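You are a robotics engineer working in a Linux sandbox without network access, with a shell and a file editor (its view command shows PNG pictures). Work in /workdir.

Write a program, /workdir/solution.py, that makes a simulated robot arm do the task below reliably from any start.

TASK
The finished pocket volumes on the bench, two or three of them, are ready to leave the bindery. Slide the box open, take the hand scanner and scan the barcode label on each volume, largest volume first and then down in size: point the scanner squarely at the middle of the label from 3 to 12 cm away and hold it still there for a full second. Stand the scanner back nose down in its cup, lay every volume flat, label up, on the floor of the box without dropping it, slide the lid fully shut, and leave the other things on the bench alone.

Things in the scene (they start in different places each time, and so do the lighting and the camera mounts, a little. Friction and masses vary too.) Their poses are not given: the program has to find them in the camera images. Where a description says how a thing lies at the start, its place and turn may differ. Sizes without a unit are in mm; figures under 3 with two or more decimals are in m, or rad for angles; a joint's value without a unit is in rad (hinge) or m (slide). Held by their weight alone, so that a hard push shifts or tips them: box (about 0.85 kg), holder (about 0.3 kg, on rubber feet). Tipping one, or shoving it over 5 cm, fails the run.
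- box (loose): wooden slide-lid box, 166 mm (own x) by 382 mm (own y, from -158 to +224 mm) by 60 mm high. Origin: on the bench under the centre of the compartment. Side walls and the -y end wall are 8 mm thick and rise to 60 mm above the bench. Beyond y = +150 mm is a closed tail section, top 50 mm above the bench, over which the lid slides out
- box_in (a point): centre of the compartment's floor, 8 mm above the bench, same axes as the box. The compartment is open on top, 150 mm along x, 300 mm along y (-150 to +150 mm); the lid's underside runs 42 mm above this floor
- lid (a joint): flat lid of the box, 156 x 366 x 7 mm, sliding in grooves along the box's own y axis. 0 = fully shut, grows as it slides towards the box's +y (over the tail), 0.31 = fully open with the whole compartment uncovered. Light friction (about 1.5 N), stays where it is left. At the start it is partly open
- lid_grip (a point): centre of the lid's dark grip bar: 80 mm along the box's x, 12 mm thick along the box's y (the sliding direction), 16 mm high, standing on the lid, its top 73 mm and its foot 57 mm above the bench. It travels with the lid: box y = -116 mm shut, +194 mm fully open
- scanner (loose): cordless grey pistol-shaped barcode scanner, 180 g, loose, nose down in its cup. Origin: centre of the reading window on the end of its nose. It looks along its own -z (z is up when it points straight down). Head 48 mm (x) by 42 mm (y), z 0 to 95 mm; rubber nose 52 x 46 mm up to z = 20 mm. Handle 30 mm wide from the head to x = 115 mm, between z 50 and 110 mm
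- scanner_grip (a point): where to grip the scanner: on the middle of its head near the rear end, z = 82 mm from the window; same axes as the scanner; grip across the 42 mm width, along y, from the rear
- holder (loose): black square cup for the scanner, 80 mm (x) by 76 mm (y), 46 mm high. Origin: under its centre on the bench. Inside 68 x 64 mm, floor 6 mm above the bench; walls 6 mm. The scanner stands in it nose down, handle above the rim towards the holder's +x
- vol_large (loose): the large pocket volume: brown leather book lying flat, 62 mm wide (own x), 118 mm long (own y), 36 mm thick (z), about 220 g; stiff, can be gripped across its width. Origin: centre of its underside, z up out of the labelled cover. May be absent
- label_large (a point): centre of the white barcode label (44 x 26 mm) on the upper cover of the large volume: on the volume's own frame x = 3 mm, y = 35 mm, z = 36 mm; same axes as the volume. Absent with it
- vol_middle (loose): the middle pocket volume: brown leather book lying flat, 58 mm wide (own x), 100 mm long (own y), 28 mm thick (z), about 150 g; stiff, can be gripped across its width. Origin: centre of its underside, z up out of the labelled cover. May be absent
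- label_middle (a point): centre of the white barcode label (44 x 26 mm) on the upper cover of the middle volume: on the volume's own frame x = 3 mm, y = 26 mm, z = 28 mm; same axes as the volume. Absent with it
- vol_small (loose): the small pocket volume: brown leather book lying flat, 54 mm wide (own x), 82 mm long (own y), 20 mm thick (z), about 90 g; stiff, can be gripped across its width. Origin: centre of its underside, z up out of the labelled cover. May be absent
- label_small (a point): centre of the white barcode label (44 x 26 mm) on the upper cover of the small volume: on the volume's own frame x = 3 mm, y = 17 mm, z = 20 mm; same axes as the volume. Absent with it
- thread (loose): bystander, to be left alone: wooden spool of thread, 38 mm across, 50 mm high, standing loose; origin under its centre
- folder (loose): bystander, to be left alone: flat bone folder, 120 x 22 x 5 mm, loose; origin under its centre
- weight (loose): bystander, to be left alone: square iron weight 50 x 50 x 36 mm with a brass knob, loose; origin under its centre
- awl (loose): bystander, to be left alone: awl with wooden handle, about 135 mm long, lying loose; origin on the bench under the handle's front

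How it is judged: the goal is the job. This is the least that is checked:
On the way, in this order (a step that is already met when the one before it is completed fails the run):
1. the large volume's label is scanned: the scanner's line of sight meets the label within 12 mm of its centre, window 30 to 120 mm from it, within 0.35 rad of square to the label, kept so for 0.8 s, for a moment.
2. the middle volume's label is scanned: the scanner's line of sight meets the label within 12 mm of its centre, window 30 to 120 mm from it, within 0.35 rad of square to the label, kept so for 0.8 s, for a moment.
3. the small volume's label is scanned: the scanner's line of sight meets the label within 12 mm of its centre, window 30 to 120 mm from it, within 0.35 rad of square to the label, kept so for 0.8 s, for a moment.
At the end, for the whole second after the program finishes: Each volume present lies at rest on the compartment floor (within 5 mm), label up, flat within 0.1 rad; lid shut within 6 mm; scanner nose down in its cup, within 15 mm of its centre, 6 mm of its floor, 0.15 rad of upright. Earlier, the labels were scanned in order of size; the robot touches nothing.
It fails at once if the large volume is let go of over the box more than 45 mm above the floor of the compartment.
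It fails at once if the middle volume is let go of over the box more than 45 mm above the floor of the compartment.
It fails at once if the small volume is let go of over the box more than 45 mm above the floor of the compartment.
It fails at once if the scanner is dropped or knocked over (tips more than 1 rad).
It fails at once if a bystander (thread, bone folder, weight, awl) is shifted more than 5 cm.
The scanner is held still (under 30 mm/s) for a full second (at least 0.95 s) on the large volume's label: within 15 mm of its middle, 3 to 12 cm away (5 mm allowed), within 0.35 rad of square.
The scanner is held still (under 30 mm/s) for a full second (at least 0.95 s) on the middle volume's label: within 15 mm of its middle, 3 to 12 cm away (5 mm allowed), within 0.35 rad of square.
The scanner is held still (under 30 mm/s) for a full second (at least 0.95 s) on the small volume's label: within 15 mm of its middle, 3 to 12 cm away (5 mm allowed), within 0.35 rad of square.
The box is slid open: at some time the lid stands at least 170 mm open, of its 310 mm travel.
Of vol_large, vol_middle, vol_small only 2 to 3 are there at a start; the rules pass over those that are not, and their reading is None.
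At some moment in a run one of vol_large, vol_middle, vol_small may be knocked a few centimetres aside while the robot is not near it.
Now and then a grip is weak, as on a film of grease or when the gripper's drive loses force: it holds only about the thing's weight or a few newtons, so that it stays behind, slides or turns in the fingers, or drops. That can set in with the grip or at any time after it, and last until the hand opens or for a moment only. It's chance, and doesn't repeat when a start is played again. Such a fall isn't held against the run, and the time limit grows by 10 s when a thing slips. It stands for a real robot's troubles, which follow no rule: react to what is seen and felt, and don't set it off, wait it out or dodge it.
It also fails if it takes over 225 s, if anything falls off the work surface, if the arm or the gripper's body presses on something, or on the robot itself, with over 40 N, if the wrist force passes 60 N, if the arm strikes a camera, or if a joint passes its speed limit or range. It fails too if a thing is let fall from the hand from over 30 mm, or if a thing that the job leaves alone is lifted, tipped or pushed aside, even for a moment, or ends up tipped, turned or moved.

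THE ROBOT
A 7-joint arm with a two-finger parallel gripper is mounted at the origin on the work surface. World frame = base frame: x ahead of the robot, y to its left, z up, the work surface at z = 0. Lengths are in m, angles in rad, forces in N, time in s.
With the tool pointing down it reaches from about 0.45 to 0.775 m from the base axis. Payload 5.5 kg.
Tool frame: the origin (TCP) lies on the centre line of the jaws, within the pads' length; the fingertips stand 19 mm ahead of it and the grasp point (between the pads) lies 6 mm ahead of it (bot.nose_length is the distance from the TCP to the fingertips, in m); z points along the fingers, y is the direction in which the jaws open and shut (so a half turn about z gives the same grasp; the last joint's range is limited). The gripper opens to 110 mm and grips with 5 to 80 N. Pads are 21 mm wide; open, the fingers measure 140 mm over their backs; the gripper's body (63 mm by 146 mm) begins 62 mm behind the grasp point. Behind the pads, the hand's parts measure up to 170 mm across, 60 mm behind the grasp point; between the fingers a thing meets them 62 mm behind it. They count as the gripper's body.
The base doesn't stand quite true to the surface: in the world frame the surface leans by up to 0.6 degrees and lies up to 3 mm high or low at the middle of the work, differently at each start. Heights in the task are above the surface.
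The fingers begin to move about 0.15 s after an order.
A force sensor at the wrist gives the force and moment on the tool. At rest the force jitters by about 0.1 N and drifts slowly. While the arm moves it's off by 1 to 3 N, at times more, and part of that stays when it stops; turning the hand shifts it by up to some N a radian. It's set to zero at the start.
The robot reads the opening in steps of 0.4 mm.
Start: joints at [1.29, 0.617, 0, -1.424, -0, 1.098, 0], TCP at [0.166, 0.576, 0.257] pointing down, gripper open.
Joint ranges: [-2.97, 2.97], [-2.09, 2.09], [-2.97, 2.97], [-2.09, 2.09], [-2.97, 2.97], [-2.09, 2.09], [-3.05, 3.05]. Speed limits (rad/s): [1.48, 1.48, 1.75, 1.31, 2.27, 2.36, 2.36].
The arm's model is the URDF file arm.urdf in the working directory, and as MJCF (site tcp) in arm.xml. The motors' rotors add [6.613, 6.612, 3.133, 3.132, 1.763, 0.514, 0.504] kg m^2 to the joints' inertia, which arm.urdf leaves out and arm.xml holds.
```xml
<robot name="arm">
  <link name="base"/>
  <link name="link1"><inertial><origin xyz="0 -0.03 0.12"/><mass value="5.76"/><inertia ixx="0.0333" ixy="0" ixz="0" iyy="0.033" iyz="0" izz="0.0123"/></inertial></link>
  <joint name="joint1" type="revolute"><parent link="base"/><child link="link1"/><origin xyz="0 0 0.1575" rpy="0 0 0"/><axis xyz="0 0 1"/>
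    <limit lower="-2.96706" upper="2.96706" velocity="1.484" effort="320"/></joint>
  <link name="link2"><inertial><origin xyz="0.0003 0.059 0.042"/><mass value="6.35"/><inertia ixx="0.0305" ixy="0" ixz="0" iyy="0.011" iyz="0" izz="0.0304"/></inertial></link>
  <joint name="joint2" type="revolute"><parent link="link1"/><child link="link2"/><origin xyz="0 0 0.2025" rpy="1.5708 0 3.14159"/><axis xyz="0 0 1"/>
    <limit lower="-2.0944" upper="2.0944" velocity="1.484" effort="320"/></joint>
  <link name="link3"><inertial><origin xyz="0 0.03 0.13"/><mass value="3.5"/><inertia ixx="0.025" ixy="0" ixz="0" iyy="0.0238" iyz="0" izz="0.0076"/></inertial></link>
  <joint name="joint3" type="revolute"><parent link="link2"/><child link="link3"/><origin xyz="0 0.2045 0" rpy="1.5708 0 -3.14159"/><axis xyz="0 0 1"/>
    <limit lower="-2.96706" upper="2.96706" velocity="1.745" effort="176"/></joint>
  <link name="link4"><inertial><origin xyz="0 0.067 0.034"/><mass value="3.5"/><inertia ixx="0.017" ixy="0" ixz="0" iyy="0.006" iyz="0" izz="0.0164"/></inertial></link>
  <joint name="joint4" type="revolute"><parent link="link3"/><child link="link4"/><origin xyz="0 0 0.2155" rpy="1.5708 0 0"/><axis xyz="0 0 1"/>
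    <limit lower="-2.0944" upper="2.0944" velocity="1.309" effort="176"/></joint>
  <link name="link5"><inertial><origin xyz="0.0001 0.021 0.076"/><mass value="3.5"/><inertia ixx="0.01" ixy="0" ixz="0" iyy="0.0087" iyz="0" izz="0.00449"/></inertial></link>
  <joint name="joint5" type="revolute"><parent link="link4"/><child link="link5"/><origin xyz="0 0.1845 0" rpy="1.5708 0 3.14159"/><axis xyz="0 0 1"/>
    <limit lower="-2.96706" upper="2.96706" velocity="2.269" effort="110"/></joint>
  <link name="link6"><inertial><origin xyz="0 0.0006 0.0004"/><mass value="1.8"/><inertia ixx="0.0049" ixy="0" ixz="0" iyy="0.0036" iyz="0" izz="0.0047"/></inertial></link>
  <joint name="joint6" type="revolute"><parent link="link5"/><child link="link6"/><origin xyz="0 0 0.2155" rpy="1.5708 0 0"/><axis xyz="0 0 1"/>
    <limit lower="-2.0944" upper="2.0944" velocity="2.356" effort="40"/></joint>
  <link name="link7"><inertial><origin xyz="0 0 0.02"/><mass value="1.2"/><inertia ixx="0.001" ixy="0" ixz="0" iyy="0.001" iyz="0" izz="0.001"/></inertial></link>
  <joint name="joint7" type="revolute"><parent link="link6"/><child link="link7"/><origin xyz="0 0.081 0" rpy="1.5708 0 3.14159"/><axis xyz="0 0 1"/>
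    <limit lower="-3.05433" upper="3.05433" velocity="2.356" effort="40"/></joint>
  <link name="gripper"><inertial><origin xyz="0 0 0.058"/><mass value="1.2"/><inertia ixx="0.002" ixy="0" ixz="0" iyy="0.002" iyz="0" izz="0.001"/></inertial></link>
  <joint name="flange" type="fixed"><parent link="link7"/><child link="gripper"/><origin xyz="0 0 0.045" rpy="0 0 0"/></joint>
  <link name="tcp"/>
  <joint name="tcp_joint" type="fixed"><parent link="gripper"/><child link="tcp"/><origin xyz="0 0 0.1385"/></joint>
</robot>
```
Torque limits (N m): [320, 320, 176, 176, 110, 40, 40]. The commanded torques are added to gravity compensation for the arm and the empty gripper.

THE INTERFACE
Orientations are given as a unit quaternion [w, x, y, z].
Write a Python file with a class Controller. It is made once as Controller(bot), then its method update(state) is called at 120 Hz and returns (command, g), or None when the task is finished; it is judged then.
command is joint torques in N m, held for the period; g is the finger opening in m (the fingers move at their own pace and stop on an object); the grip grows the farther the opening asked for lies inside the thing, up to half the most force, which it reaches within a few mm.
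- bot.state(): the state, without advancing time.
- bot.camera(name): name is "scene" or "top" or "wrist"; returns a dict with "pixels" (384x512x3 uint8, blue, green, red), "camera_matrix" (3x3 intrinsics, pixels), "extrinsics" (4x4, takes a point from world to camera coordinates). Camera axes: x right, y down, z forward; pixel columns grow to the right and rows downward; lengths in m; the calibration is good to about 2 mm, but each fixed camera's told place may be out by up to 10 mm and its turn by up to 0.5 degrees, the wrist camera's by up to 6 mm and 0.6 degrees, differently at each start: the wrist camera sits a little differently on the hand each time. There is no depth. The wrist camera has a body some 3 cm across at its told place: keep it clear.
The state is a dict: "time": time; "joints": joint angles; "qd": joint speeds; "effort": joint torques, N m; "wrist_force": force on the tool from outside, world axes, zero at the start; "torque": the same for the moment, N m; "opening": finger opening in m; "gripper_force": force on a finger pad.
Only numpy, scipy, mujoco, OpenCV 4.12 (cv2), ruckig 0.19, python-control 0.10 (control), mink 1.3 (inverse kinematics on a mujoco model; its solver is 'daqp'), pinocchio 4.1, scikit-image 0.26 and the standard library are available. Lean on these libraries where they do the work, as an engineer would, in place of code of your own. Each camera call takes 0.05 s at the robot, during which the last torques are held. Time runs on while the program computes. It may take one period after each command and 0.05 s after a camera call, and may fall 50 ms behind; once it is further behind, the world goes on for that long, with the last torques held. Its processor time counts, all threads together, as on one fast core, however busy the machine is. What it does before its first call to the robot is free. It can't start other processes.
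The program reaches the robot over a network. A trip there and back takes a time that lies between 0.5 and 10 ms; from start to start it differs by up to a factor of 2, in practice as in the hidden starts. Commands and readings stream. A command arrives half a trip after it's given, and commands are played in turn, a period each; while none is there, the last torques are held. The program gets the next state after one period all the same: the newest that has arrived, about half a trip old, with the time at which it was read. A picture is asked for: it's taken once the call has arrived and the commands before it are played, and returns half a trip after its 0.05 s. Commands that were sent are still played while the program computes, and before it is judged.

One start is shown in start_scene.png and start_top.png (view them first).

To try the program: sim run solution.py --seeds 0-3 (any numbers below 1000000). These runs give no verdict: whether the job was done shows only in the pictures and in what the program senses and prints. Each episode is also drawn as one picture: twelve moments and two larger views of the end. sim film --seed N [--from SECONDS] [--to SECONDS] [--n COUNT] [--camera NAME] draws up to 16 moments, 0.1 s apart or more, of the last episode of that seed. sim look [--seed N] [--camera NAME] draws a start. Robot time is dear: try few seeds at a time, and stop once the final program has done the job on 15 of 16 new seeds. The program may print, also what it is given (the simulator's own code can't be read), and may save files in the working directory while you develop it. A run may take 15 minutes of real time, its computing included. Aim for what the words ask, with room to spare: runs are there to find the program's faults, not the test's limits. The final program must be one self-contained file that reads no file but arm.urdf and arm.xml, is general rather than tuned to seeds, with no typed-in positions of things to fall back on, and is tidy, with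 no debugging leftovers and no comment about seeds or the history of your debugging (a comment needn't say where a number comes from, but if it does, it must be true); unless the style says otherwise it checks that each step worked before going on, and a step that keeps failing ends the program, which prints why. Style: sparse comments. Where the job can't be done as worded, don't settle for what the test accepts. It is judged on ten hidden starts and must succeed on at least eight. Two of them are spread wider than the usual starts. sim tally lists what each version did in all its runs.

View /workdir/start_scene.png

View /workdir/start_top.png

```bash
cd /workdir; ls -la; cat arm.xml; sim --help; sim run --help; sim look --help; sim film --help; nproc; python -V
```

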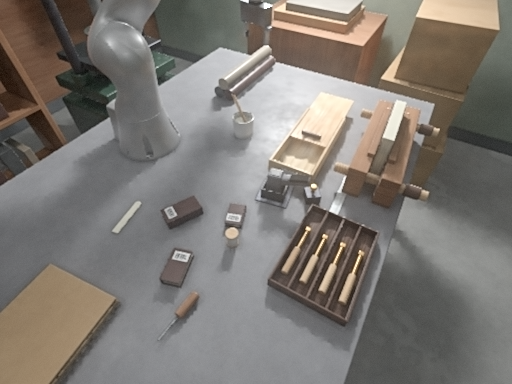

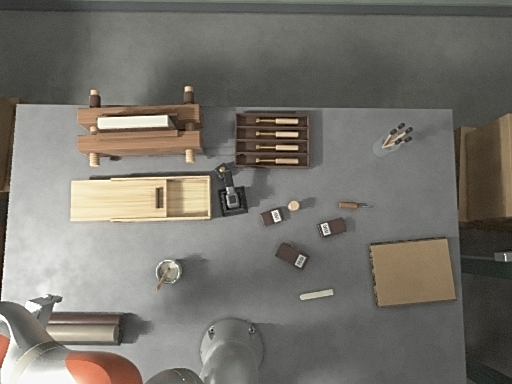

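```text
total 548
drwxr-xr-x  3 agent agent   4096 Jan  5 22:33 .
drwxr-xr-x 23 root  root    4096 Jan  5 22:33 ..
-rw-r--r--  1 agent agent   3287 Jan  1  1970 arm.urdf
-rw-r--r--  1 agent agent   2241 Jan  1  1970 arm.xml
drwxr-xr-x  2 agent agent   4096 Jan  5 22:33 pics
-rw-r--r--  1 agent agent 268733 Jan  1  1970 start_scene.png
-rw-r--r--  1 agent agent 267488 Jan  1  1970 start_top.png
<mujoco model="arm">
  <compiler angle="radian" eulerseq="XYZ"/>
  <worldbody>
    <body name="link1" pos="0 0 0.1575" euler="0 0 0">
      <joint name="joint1" axis="0 0 1" range="-2.96706 2.96706" armature="6.61"/>
      <inertial pos="0 -0.03 0.12" mass="5.76" fullinertia="0.0333 0.033 0.0123 0 0 0"/>
      <body name="link2" pos="0 0 0.2025" euler="1.5708 0 3.14159">
        <joint name="joint2" axis="0 0 1" range="-2.0944 2.0944" armature="6.61"/>
        <inertial pos="0.0003 0.059 0.042" mass="6.35" fullinertia="0.0305 0.011 0.0304 0 0 0"/>
        <body name="link3" pos="0 0.2045 0" euler="1.5708 0 -3.14159">
          <joint name="joint3" axis="0 0 1" range="-2.96706 2.96706" armature="3.13"/>
          <inertial pos="0 0.03 0.13" mass="3.5" fullinertia="0.025 0.0238 0.0076 0 0 0"/>
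          <body name="link4" pos="0 0 0.2155" euler="1.5708 0 0">
            <joint name="joint4" axis="0 0 1" range="-2.0944 2.0944" armature="3.13"/>
            <inertial pos="0 0.067 0.034" mass="3.5" fullinertia="0.017 0.006 0.0164 0 0 0"/>
            <body name="link5" pos="0 0.1845 0" euler="1.5708 0 3.14159">
              <joint name="joint5" axis="0 0 1" range="-2.96706 2.96706" armature="1.76"/>
              <inertial pos="0.0001 0.021 0.076" mass="3.5" fullinertia="0.01 0.0087 0.00449 0 0 0"/>
              <body name="link6" pos="0 0 0.2155" euler="1.5708 0 0">
                <joint name="joint6" axis="0 0 1" range="-2.0944 2.0944" armature="0.514"/>
                <inertial pos="0 0.0006 0.0004" mass="1.8" fullinertia="0.0049 0.0036 0.0047 0 0 0"/>
                <body name="link7" pos="0 0.081 0" euler="1.5708 0 3.14159">
                  <joint name="joint7" axis="0 0 1" range="-3.05433 3.05433" armature="0.504"/>
                  <inertial pos="0 0 0.02" mass="1.2" fullinertia="0.001 0.001 0.001 0 0 0"/>
                  <body name="gripper" pos="0 0 0.045" euler="0 0 0">
                    <inertial pos="0 0 0.058" mass="1.2" diaginertia="0.002 0.002 0.001"/>
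                    <site name="tcp" pos="0 0 0.1385"/>
                  </body>
                </body>
              </body>
            </body>
          </body>
        </body>
      </body>
    </body>
  </worldbody>
</mujoco>usage: sim [-h] {run,look,film,tally} ...

positional arguments:
  {run,look,film,tally}

options:
  -h, --help            show this help message and exit
usage: sim run [-h] [--seeds SEEDS] [--film] program

positional arguments:
  program

options:
  -h, --help     show this help message and exit
  --seeds SEEDS
  --film
usage: sim look [-h] [--seed SEED] [--camera CAMERA]

options:
  -h, --help       show this help message and exit
  --seed SEED
  --camera CAMERA
usage: sim film [-h] [--seed SEED] [--from START] [--to STOP] [--n N]
                [--camera CAMERA]

options:
  -h, --help       show this help message and exit
  --seed SEED
  --from START
  --to STOP
  --n N
  --camera CAMERA
4
Python 3.13.15
```

```bash
cd /workdir; time sim look --seed 1 --camera top; sim look --seed 1 --camera wrist; sim look --seed 2; ls -la pics; sim tally; python -c "
import cv2,glob
for f in glob.glob('pics/*'): print(f,cv2.imread(f).shape)"; pip list 2>/dev/null
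```

```text
picture: /workdir/pics/look_1.png
picture: /workdir/pics/look_2.png
picture: /workdir/pics/look_3.png
total 772
drwxr-xr-x 2 agent agent   4096 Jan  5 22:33 .
drwxr-xr-x 3 agent agent   4096 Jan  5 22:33 ..
-rw-r--r-- 1 agent agent 267516 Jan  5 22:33 look_1.png
-rw-r--r-- 1 agent agent 239398 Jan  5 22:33 look_2.png
-rw-r--r-- 1 agent agent 266837 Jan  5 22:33 look_3.png
no runs yet
pics/look_3.png (384, 512, 3)
pics/look_1.png (384, 512, 3)
pics/look_2.png (384, 512, 3)

real	0m0.983s
user	0m0.024s
sys	0m0.004s
```

```bash
cd /workdir; mkdir -p looks; for s in $(seq 0 23); do for c in top scene; do f=$(sim look --seed $s --camera $c | awk '{print $2}'); mv $f looks/${c}_$s.png; done; done
python -c "
import cv2,numpy as np
for c in ['top','scene']:
  for k in range(2):
    im=[cv2.imread(f'looks/{c}_{s}.png') for s in range(12*k,12*k+12)]
    cv2.imwrite(f'm_{c}{k}.png',np.vstack([np.hstack(im[i*3:i*3+3]) for i in range(4)]))
"
```

View /workdir/m_top0.png

View /workdir/m_top1.png

View /workdir/m_scene0.png

View /workdir/pics/look_2.png

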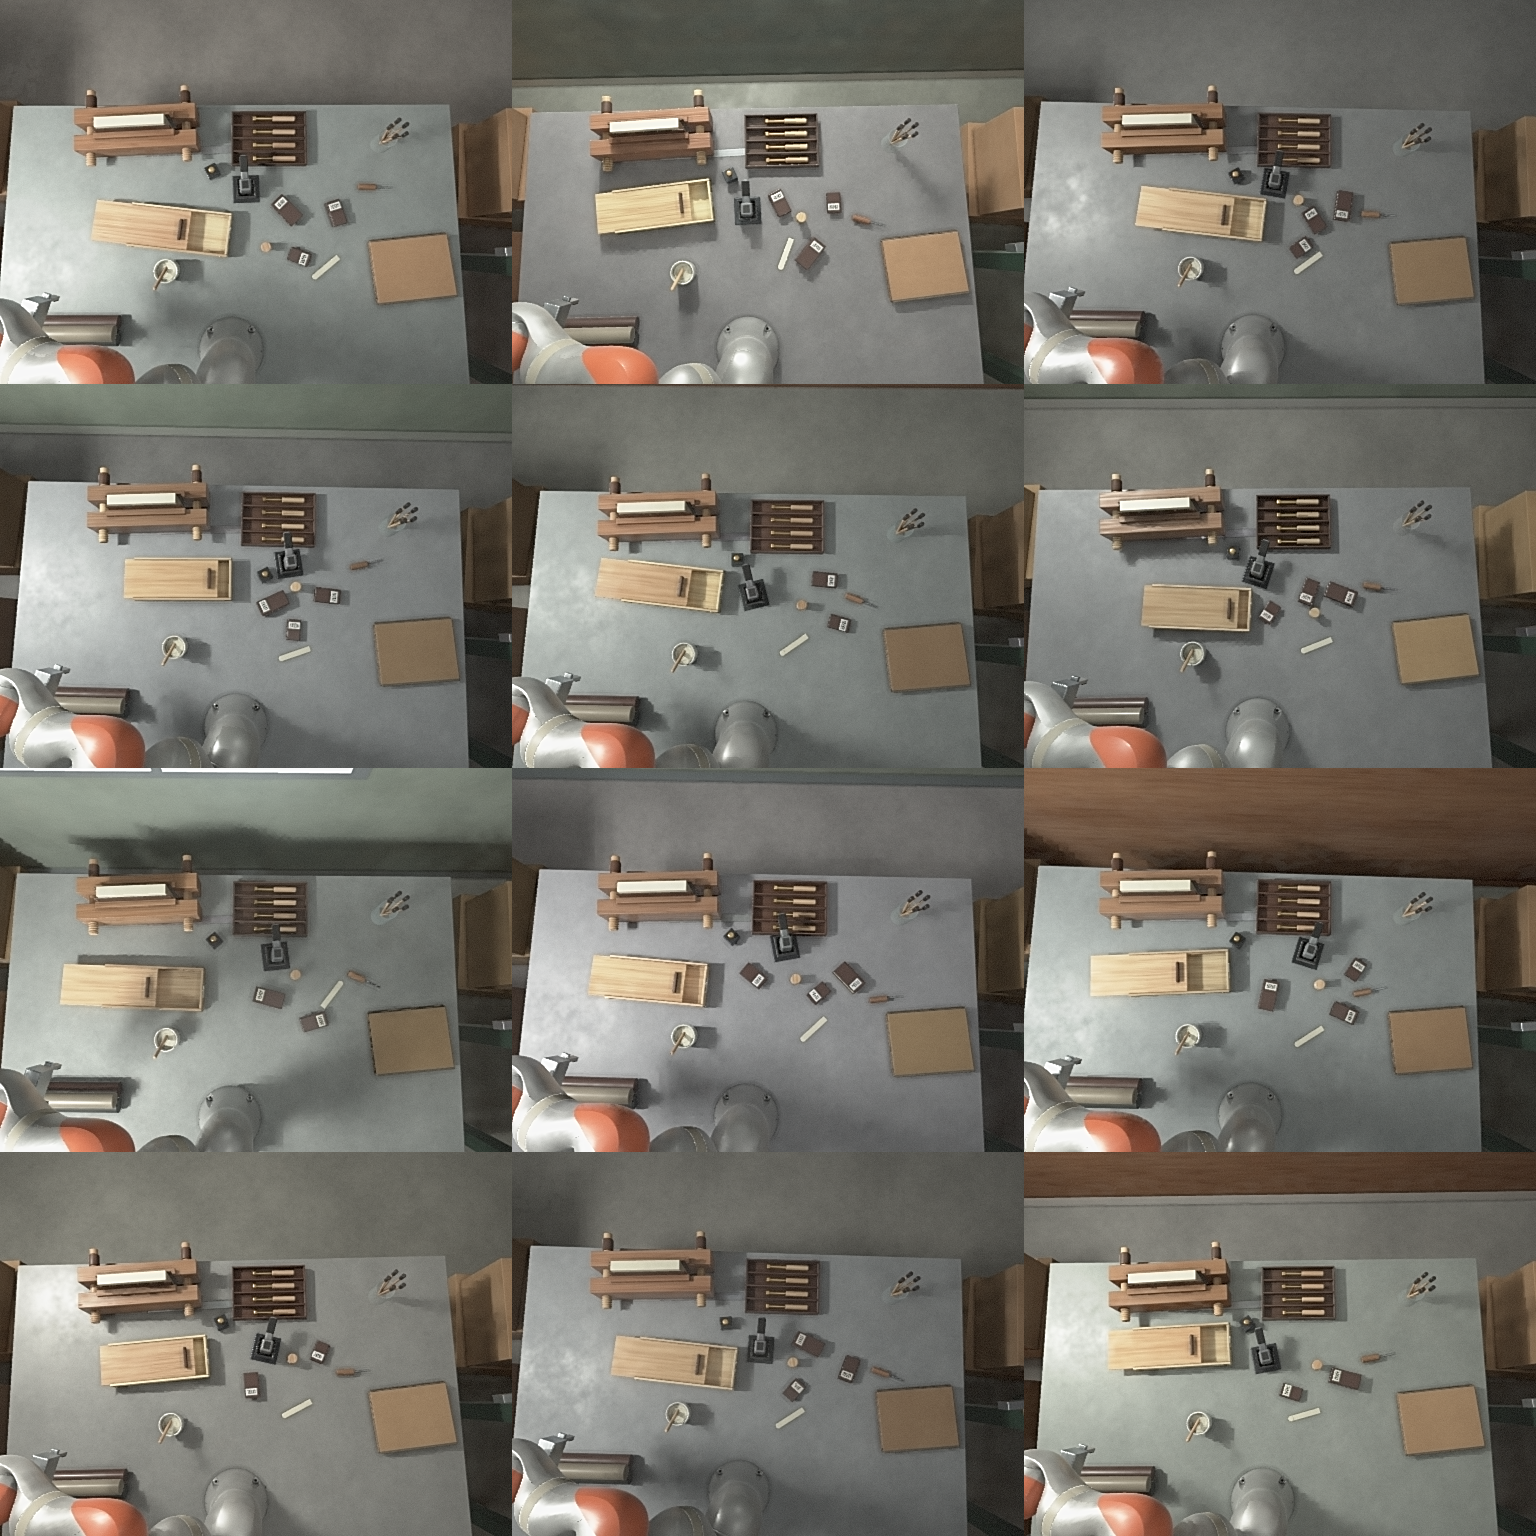

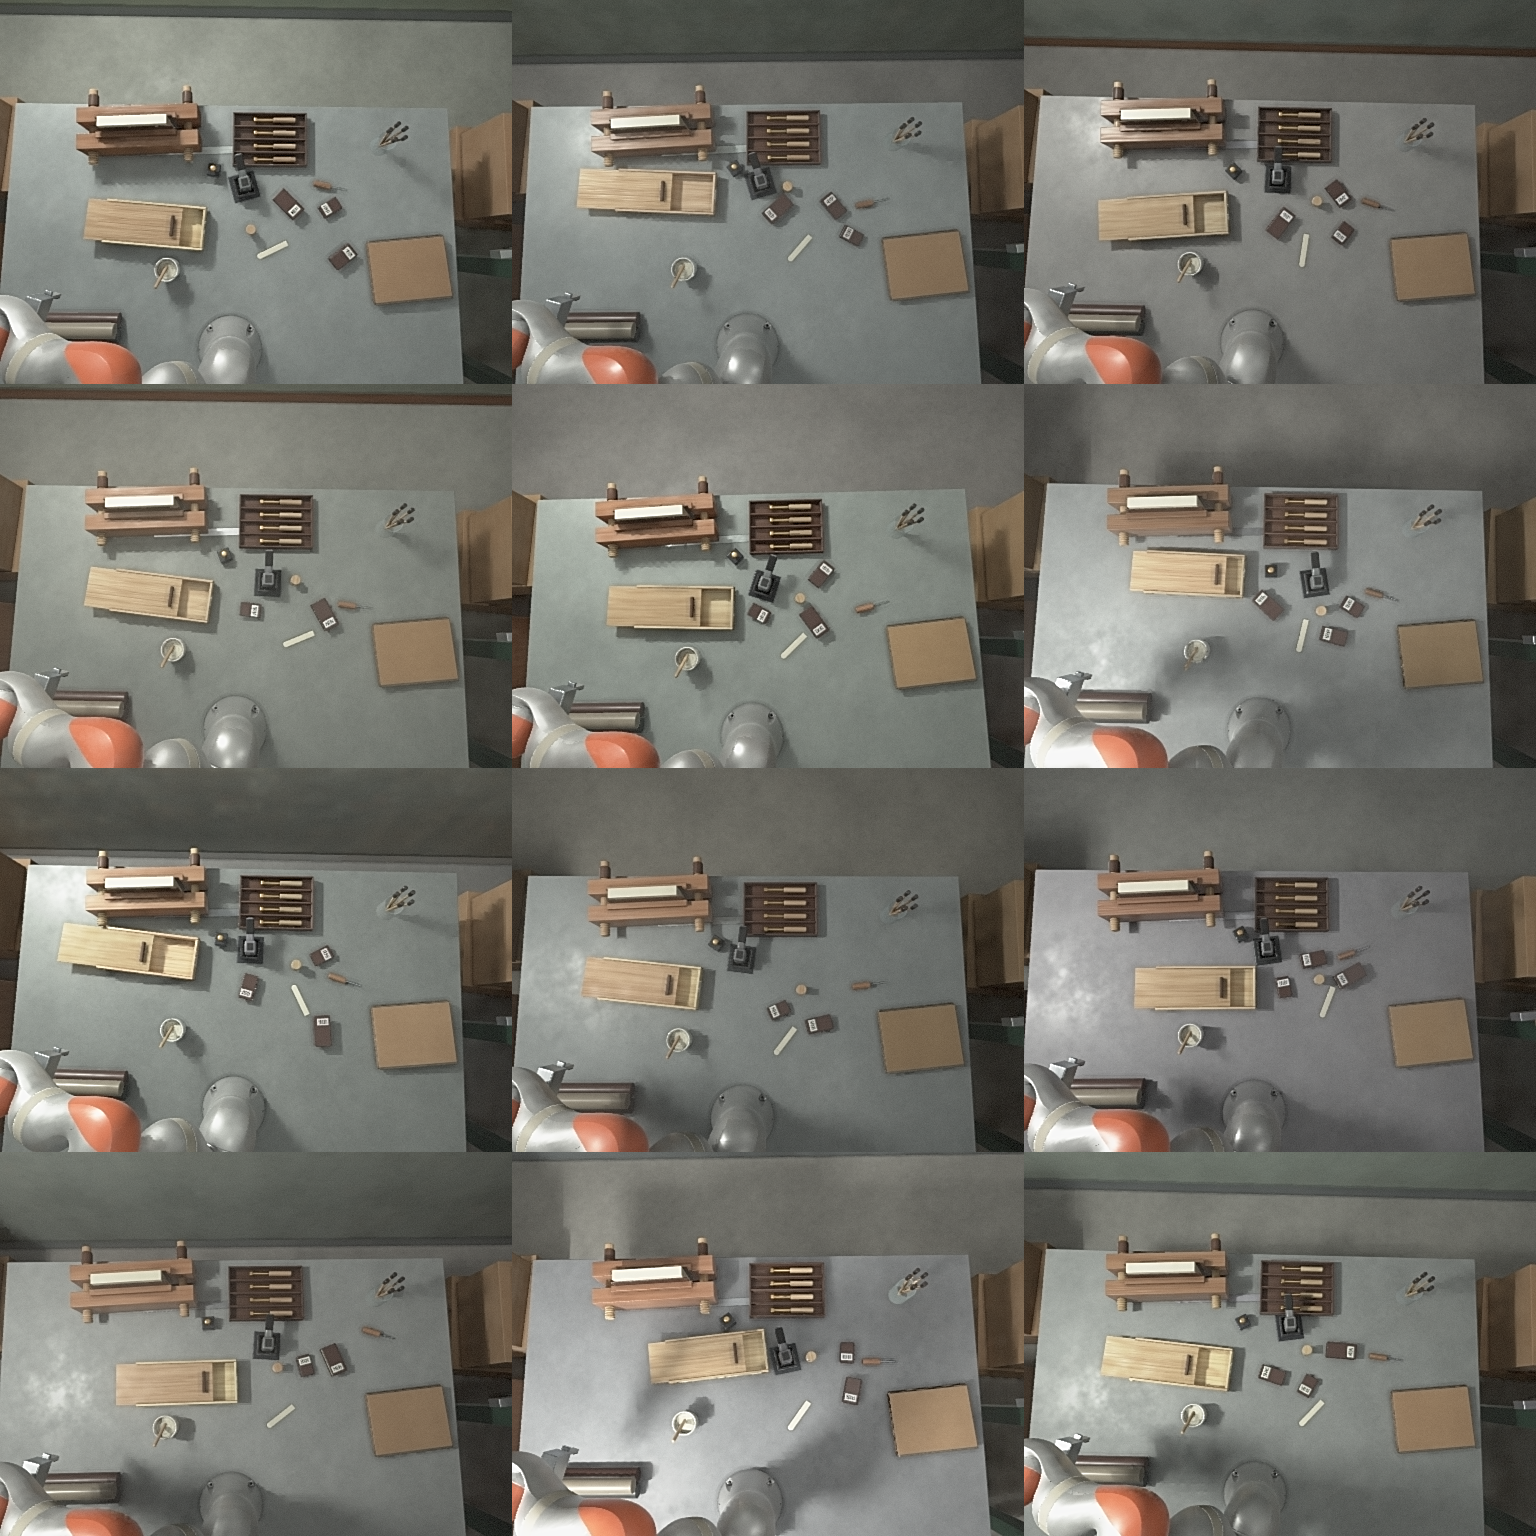

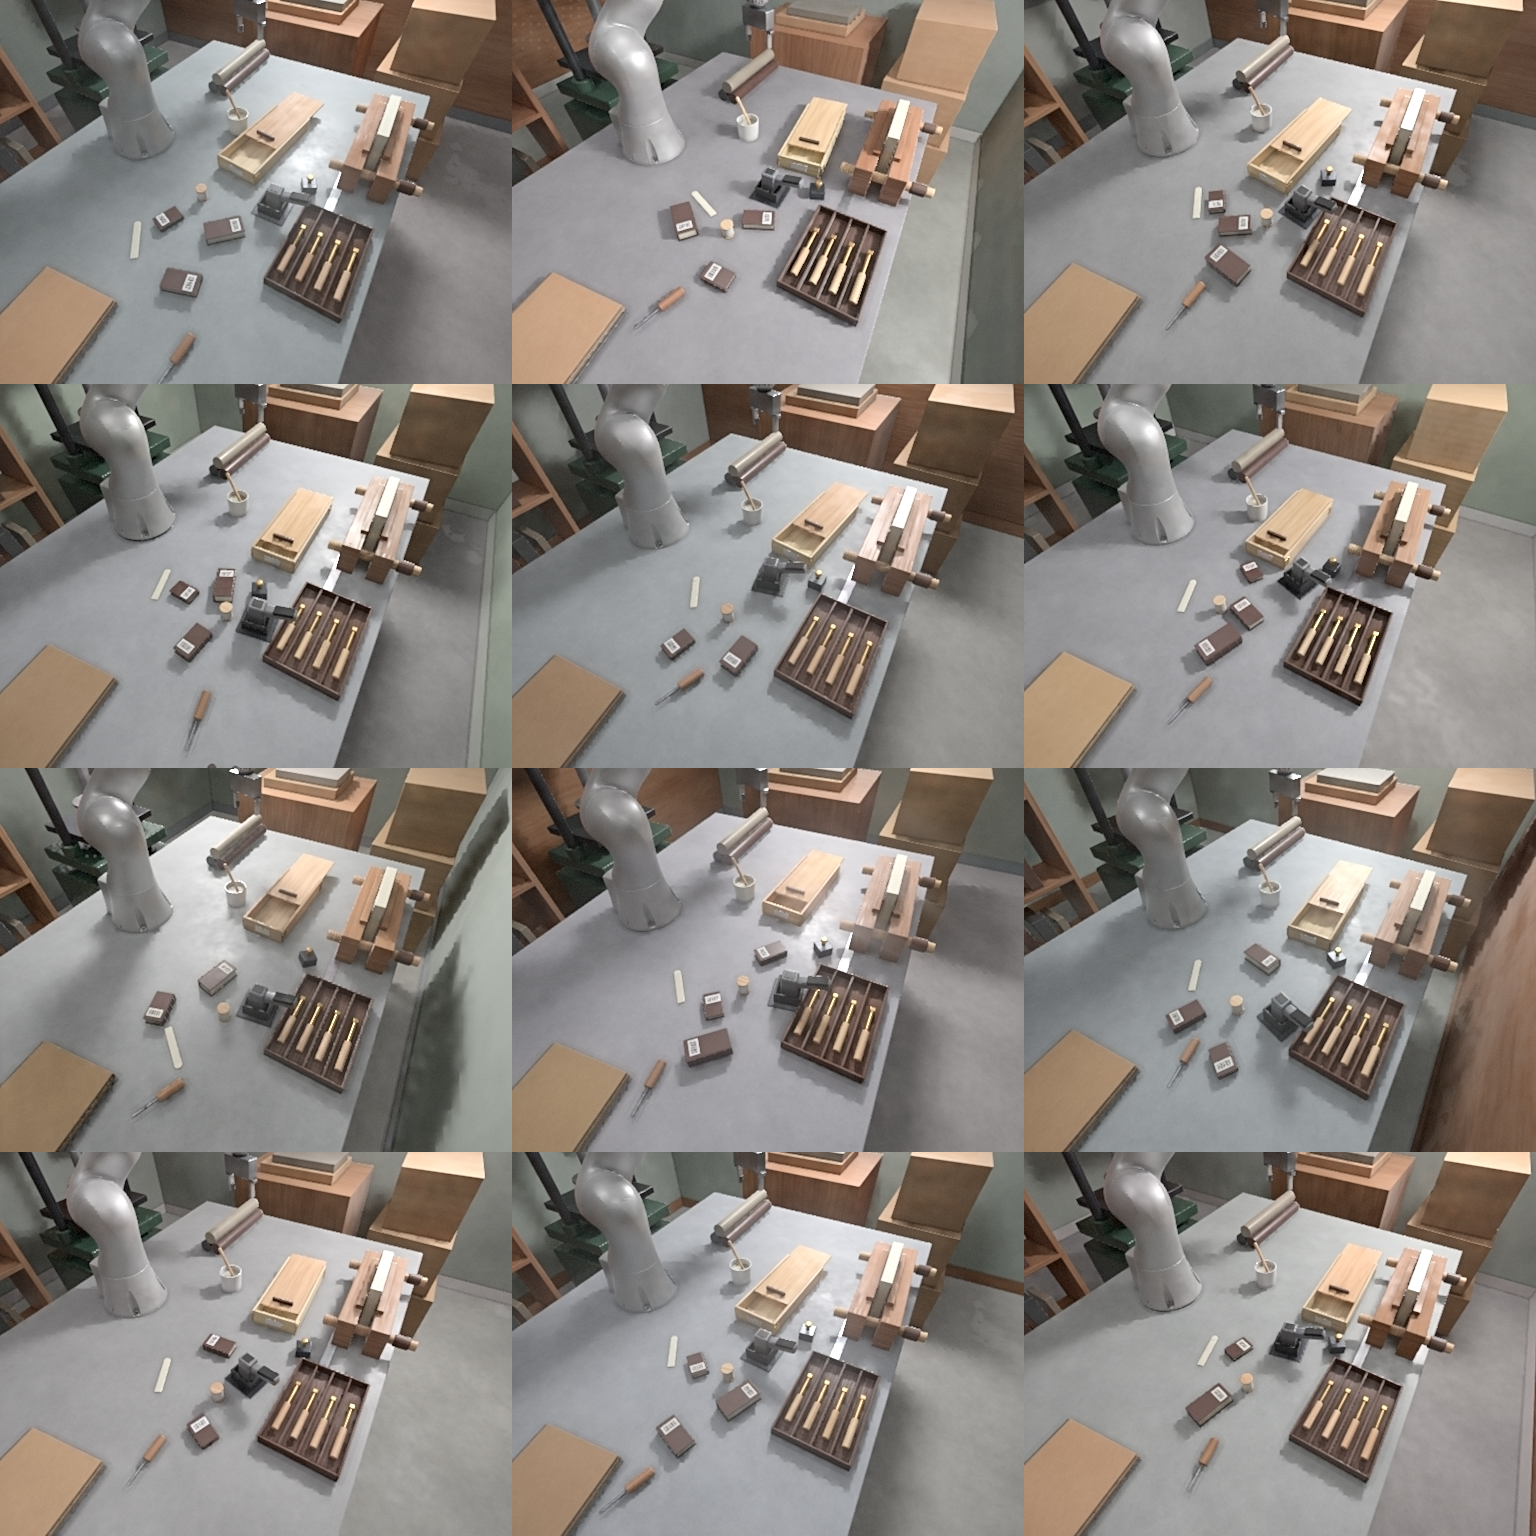

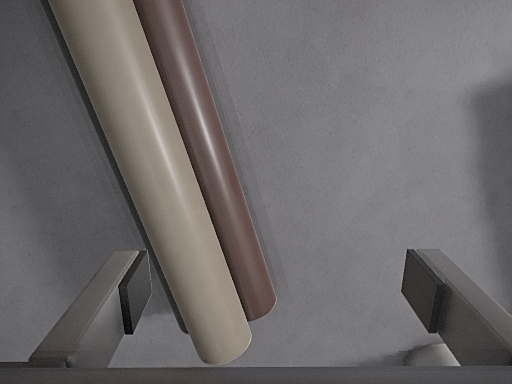

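```bash
cd /workdir; mkdir -p data; cat > probe.py <<'EOF'
import numpy as np, mujoco, pickle, time, os
from scipy.spatial.transform import Rotation as Rot
DT=1/120
def down(yaw):
    c,s=np.cos(yaw),np.sin(yaw)
    return np.array([[-c,-s,0],[-s,c,0],[0,0,-1.]])
class Controller:
    def __init__(s,bot):
        s.m=mujoco.MjModel.from_xml_path('arm.xml'); s.m.opt.gravity[:]=0; s.d=mujoco.MjData(s.m)
        s.bot=bot; s.s=bot.state(); s.q=np.array(s.s['joints']); s.qd=np.zeros(7); s.qdd=np.zeros(7); s.g=.11; s.I=np.zeros(7)
        s.log=[]; s.pics=[]; s.job=s.run(); print(s.s,[a for a in dir(bot) if a[0]!='_'])
    def fk(s,q):
        s.d.qpos[:]=q; mujoco.mj_kinematics(s.m,s.d); mujoco.mj_comPos(s.m,s.d)
        T=np.eye(4); T[:3,:3]=s.d.site_xmat[0].reshape(3,3); T[:3,3]=s.d.site_xpos[0]; return T
    def ik(s,p,R,q):
        q=q.copy()
        for i in range(60):
            T=s.fk(q); e=np.r_[p-T[:3,3],Rot.from_matrix(R@T[:3,:3].T).as_rotvec()]
            if np.abs(e).max()<1e-6: break
            J=np.zeros((6,7)); mujoco.mj_jacSite(s.m,s.d,J[:3],J[3:],0); J[:,2]=0
            dq=J.T@np.linalg.solve(J@J.T+1e-5*np.eye(6),e); q+=dq*min(1,.3/np.abs(dq).max())
        return q
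    def move(s,p,yaw):
        q0=s.q.copy(); q1=s.ik(np.array(p),down(yaw),q0); D=q1-q0; T=max(1,np.max(np.abs(D)/np.array([1,1,1,.9,1.6,1.6,1.8]))*1.875); t0=s.s['time']
        print(q1.round(2))
        while True:
            u=min(1,(s.s['time']-t0)/T)
            s.q=q0+D*(10*u**3-15*u**4+6*u**5); s.qd=D*(30*u**2-60*u**3+30*u**4)/T; s.qdd=D*(60*u-180*u**2+120*u**3)/T**2
            yield
            if u>=1: break
        for i in range(40): yield
    def snap(s,n):
        c=s.bot.camera(n); c['name']=n; c['T']=s.fk(s.s['joints']); c['t']=s.s['time']; s.pics.append(c)
    def run(s):
        for n in ['top','scene','wrist']: s.snap(n); yield
        for p,y in [((.52,.25,.27),0),((.52,.2,.27),1.57),((.56,-.05,.3),1.57),((.56,-.05,.3),0),((.45,-.28,.25),0),((.45,-.28,.25),-1.57),((.56,-.05,.3),-1.57)]:
            yield from s.move(p,y); s.snap('wrist'); yield
        s.snap('top'); yield
        s.snap('scene')
        s.g=0
        for i in range(180): yield
        s.snap('wrist'); yield
        t=time.process_time()
        while time.process_time()-t<.5: pass
        for i in range(60): yield
        pickle.dump((s.log,s.pics),open('data/probe%d.pkl'%int(abs(s.pics[0]['extrinsics'][0,3])*1e6),'wb'))
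    def update(s,st):
        s.s=st
        try: next(s.job)
        except StopIteration: return None
        e=s.q-st['joints']; ed=s.qd-st['qd']
        s.I+=e*DT
        s.d.qpos[:]=st['joints']; s.d.qvel[:]=s.qd; s.d.qacc[:]=s.qdd+400*e+32*ed+1500*s.I
        mujoco.mj_inverse(s.m,s.d); tau=s.d.qfrc_inverse.copy()
        s.log.append(dict(st,ref=s.q.copy(),tau=tau,pe=s.fk(s.q)[:3,3]-s.fk(st['joints'])[:3,3]))
        return tau,s.g
EOF
time sim run probe.py --seeds 0-1; ls data; python -c "import matplotlib"
```

```text
seed 0: ran (16.66 s, 0.59 s of it while the program computed)
  peaks (forces smoothed over 0.04 s; joint_speed as a share of its limit): {'wrist_N': 3.69, 'joint_speed': 0.76}
  printed:
    {'time': 0.0, 'joints': array([ 1.28999686e+00,  6.17864112e-01,  1.74948955e-05, -1.42481841e+00,
            1.87984234e-05,  1.09828696e+00,  7.90021658e-06]), 'qd': array([-0.00388679, -0.00161267, -0.00320505, -0.00012129,  0.00182583,
            0.00594819,  0.00058812]), 'effort': array([-1.63766116e-01, -6.04100643e+01, -5.33938157e-01,  2.46238569e+01,
           -6.44989325e-01,  1.99384982e-02,  4.74911870e-02]), 'wrist_force': array([0., 0., 0.]), 'torque': array([-0.00208955, -0.0013516 , -0.00314301]), 'gripper_force': 0.0, 'opening': 0.110466} ['Unreachable', 'camera', 'nose_length', 'state']
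    [ 0.45  0.55  0.   -1.49 -0.    1.1   0.45]
    [ 0.37  0.51  0.   -1.56 -0.    1.07 -1.2 ]
    [-0.09  0.49  0.   -1.51 -0.    1.14 -1.66]
    [-0.09  0.49  0.   -1.51 -0.    1.14 -0.09]
    [-0.56  0.48  0.   -1.67 -0.    1.   -0.56]
    [-0.56  0.48  0.   -1.67 -0.    1.    1.01]
    [-0.09  0.49  0.   -1.51 -0.    1.14  1.48]
seed 1: ran (16.61 s, 0.53 s of it while the program computed)
  peaks (forces smoothed over 0.04 s; joint_speed as a share of its limit): {'wrist_N': 6.81, 'joint_speed': 0.76}
  printed:
    {'time': 0.0, 'joints': array([ 1.29000541e+00,  6.17866251e-01,  1.33497606e-05, -1.42482568e+00,
            2.09234677e-05,  1.09830306e+00, -2.19550811e-06]), 'qd': array([-0.00332306, -0.00017742,  0.00416252,  0.00321436,  0.00230878,
            0.00302494,  0.00169626]), 'effort': array([-5.23939535e-01, -6.00805010e+01, -6.82717007e-01,  2.48167992e+01,
           -6.20266466e-01,  1.17329805e-02,  4.66929349e-02]), 'wrist_force': array([0., 0., 0.]), 'torque': array([ 0.00310155, -0.00709621,  0.00209949]), 'gripper_force': 0.0, 'opening': 0.110466} ['Unreachable', 'camera', 'nose_length', 'state']
    [ 0.45  0.55  0.   -1.49 -0.    1.1   0.45]
    [ 0.37  0.51  0.   -1.56 -0.    1.07 -1.2 ]
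    [-0.09  0.49  0.   -1.51 -0.    1.14 -1.66]
    [-0.09  0.49  0.   -1.51 -0.    1.14 -0.09]
    [-0.56  0.48  0.   -1.67 -0.    1.   -0.56]
    [-0.56  0.48  0.   -1.67 -0.    1.    1.01]
    [-0.09  0.49  0.   -1.51 -0.    1.14  1.48]
seed 0 drawn, picture: /workdir/pics/film_2_0.png
seed 1 drawn, picture: /workdir/pics/film_2_1.png
2 run
probe46204.pkl
probe73497.pkl

real	0m10.581s
user	0m0.027s
sys	0m0.004s
```

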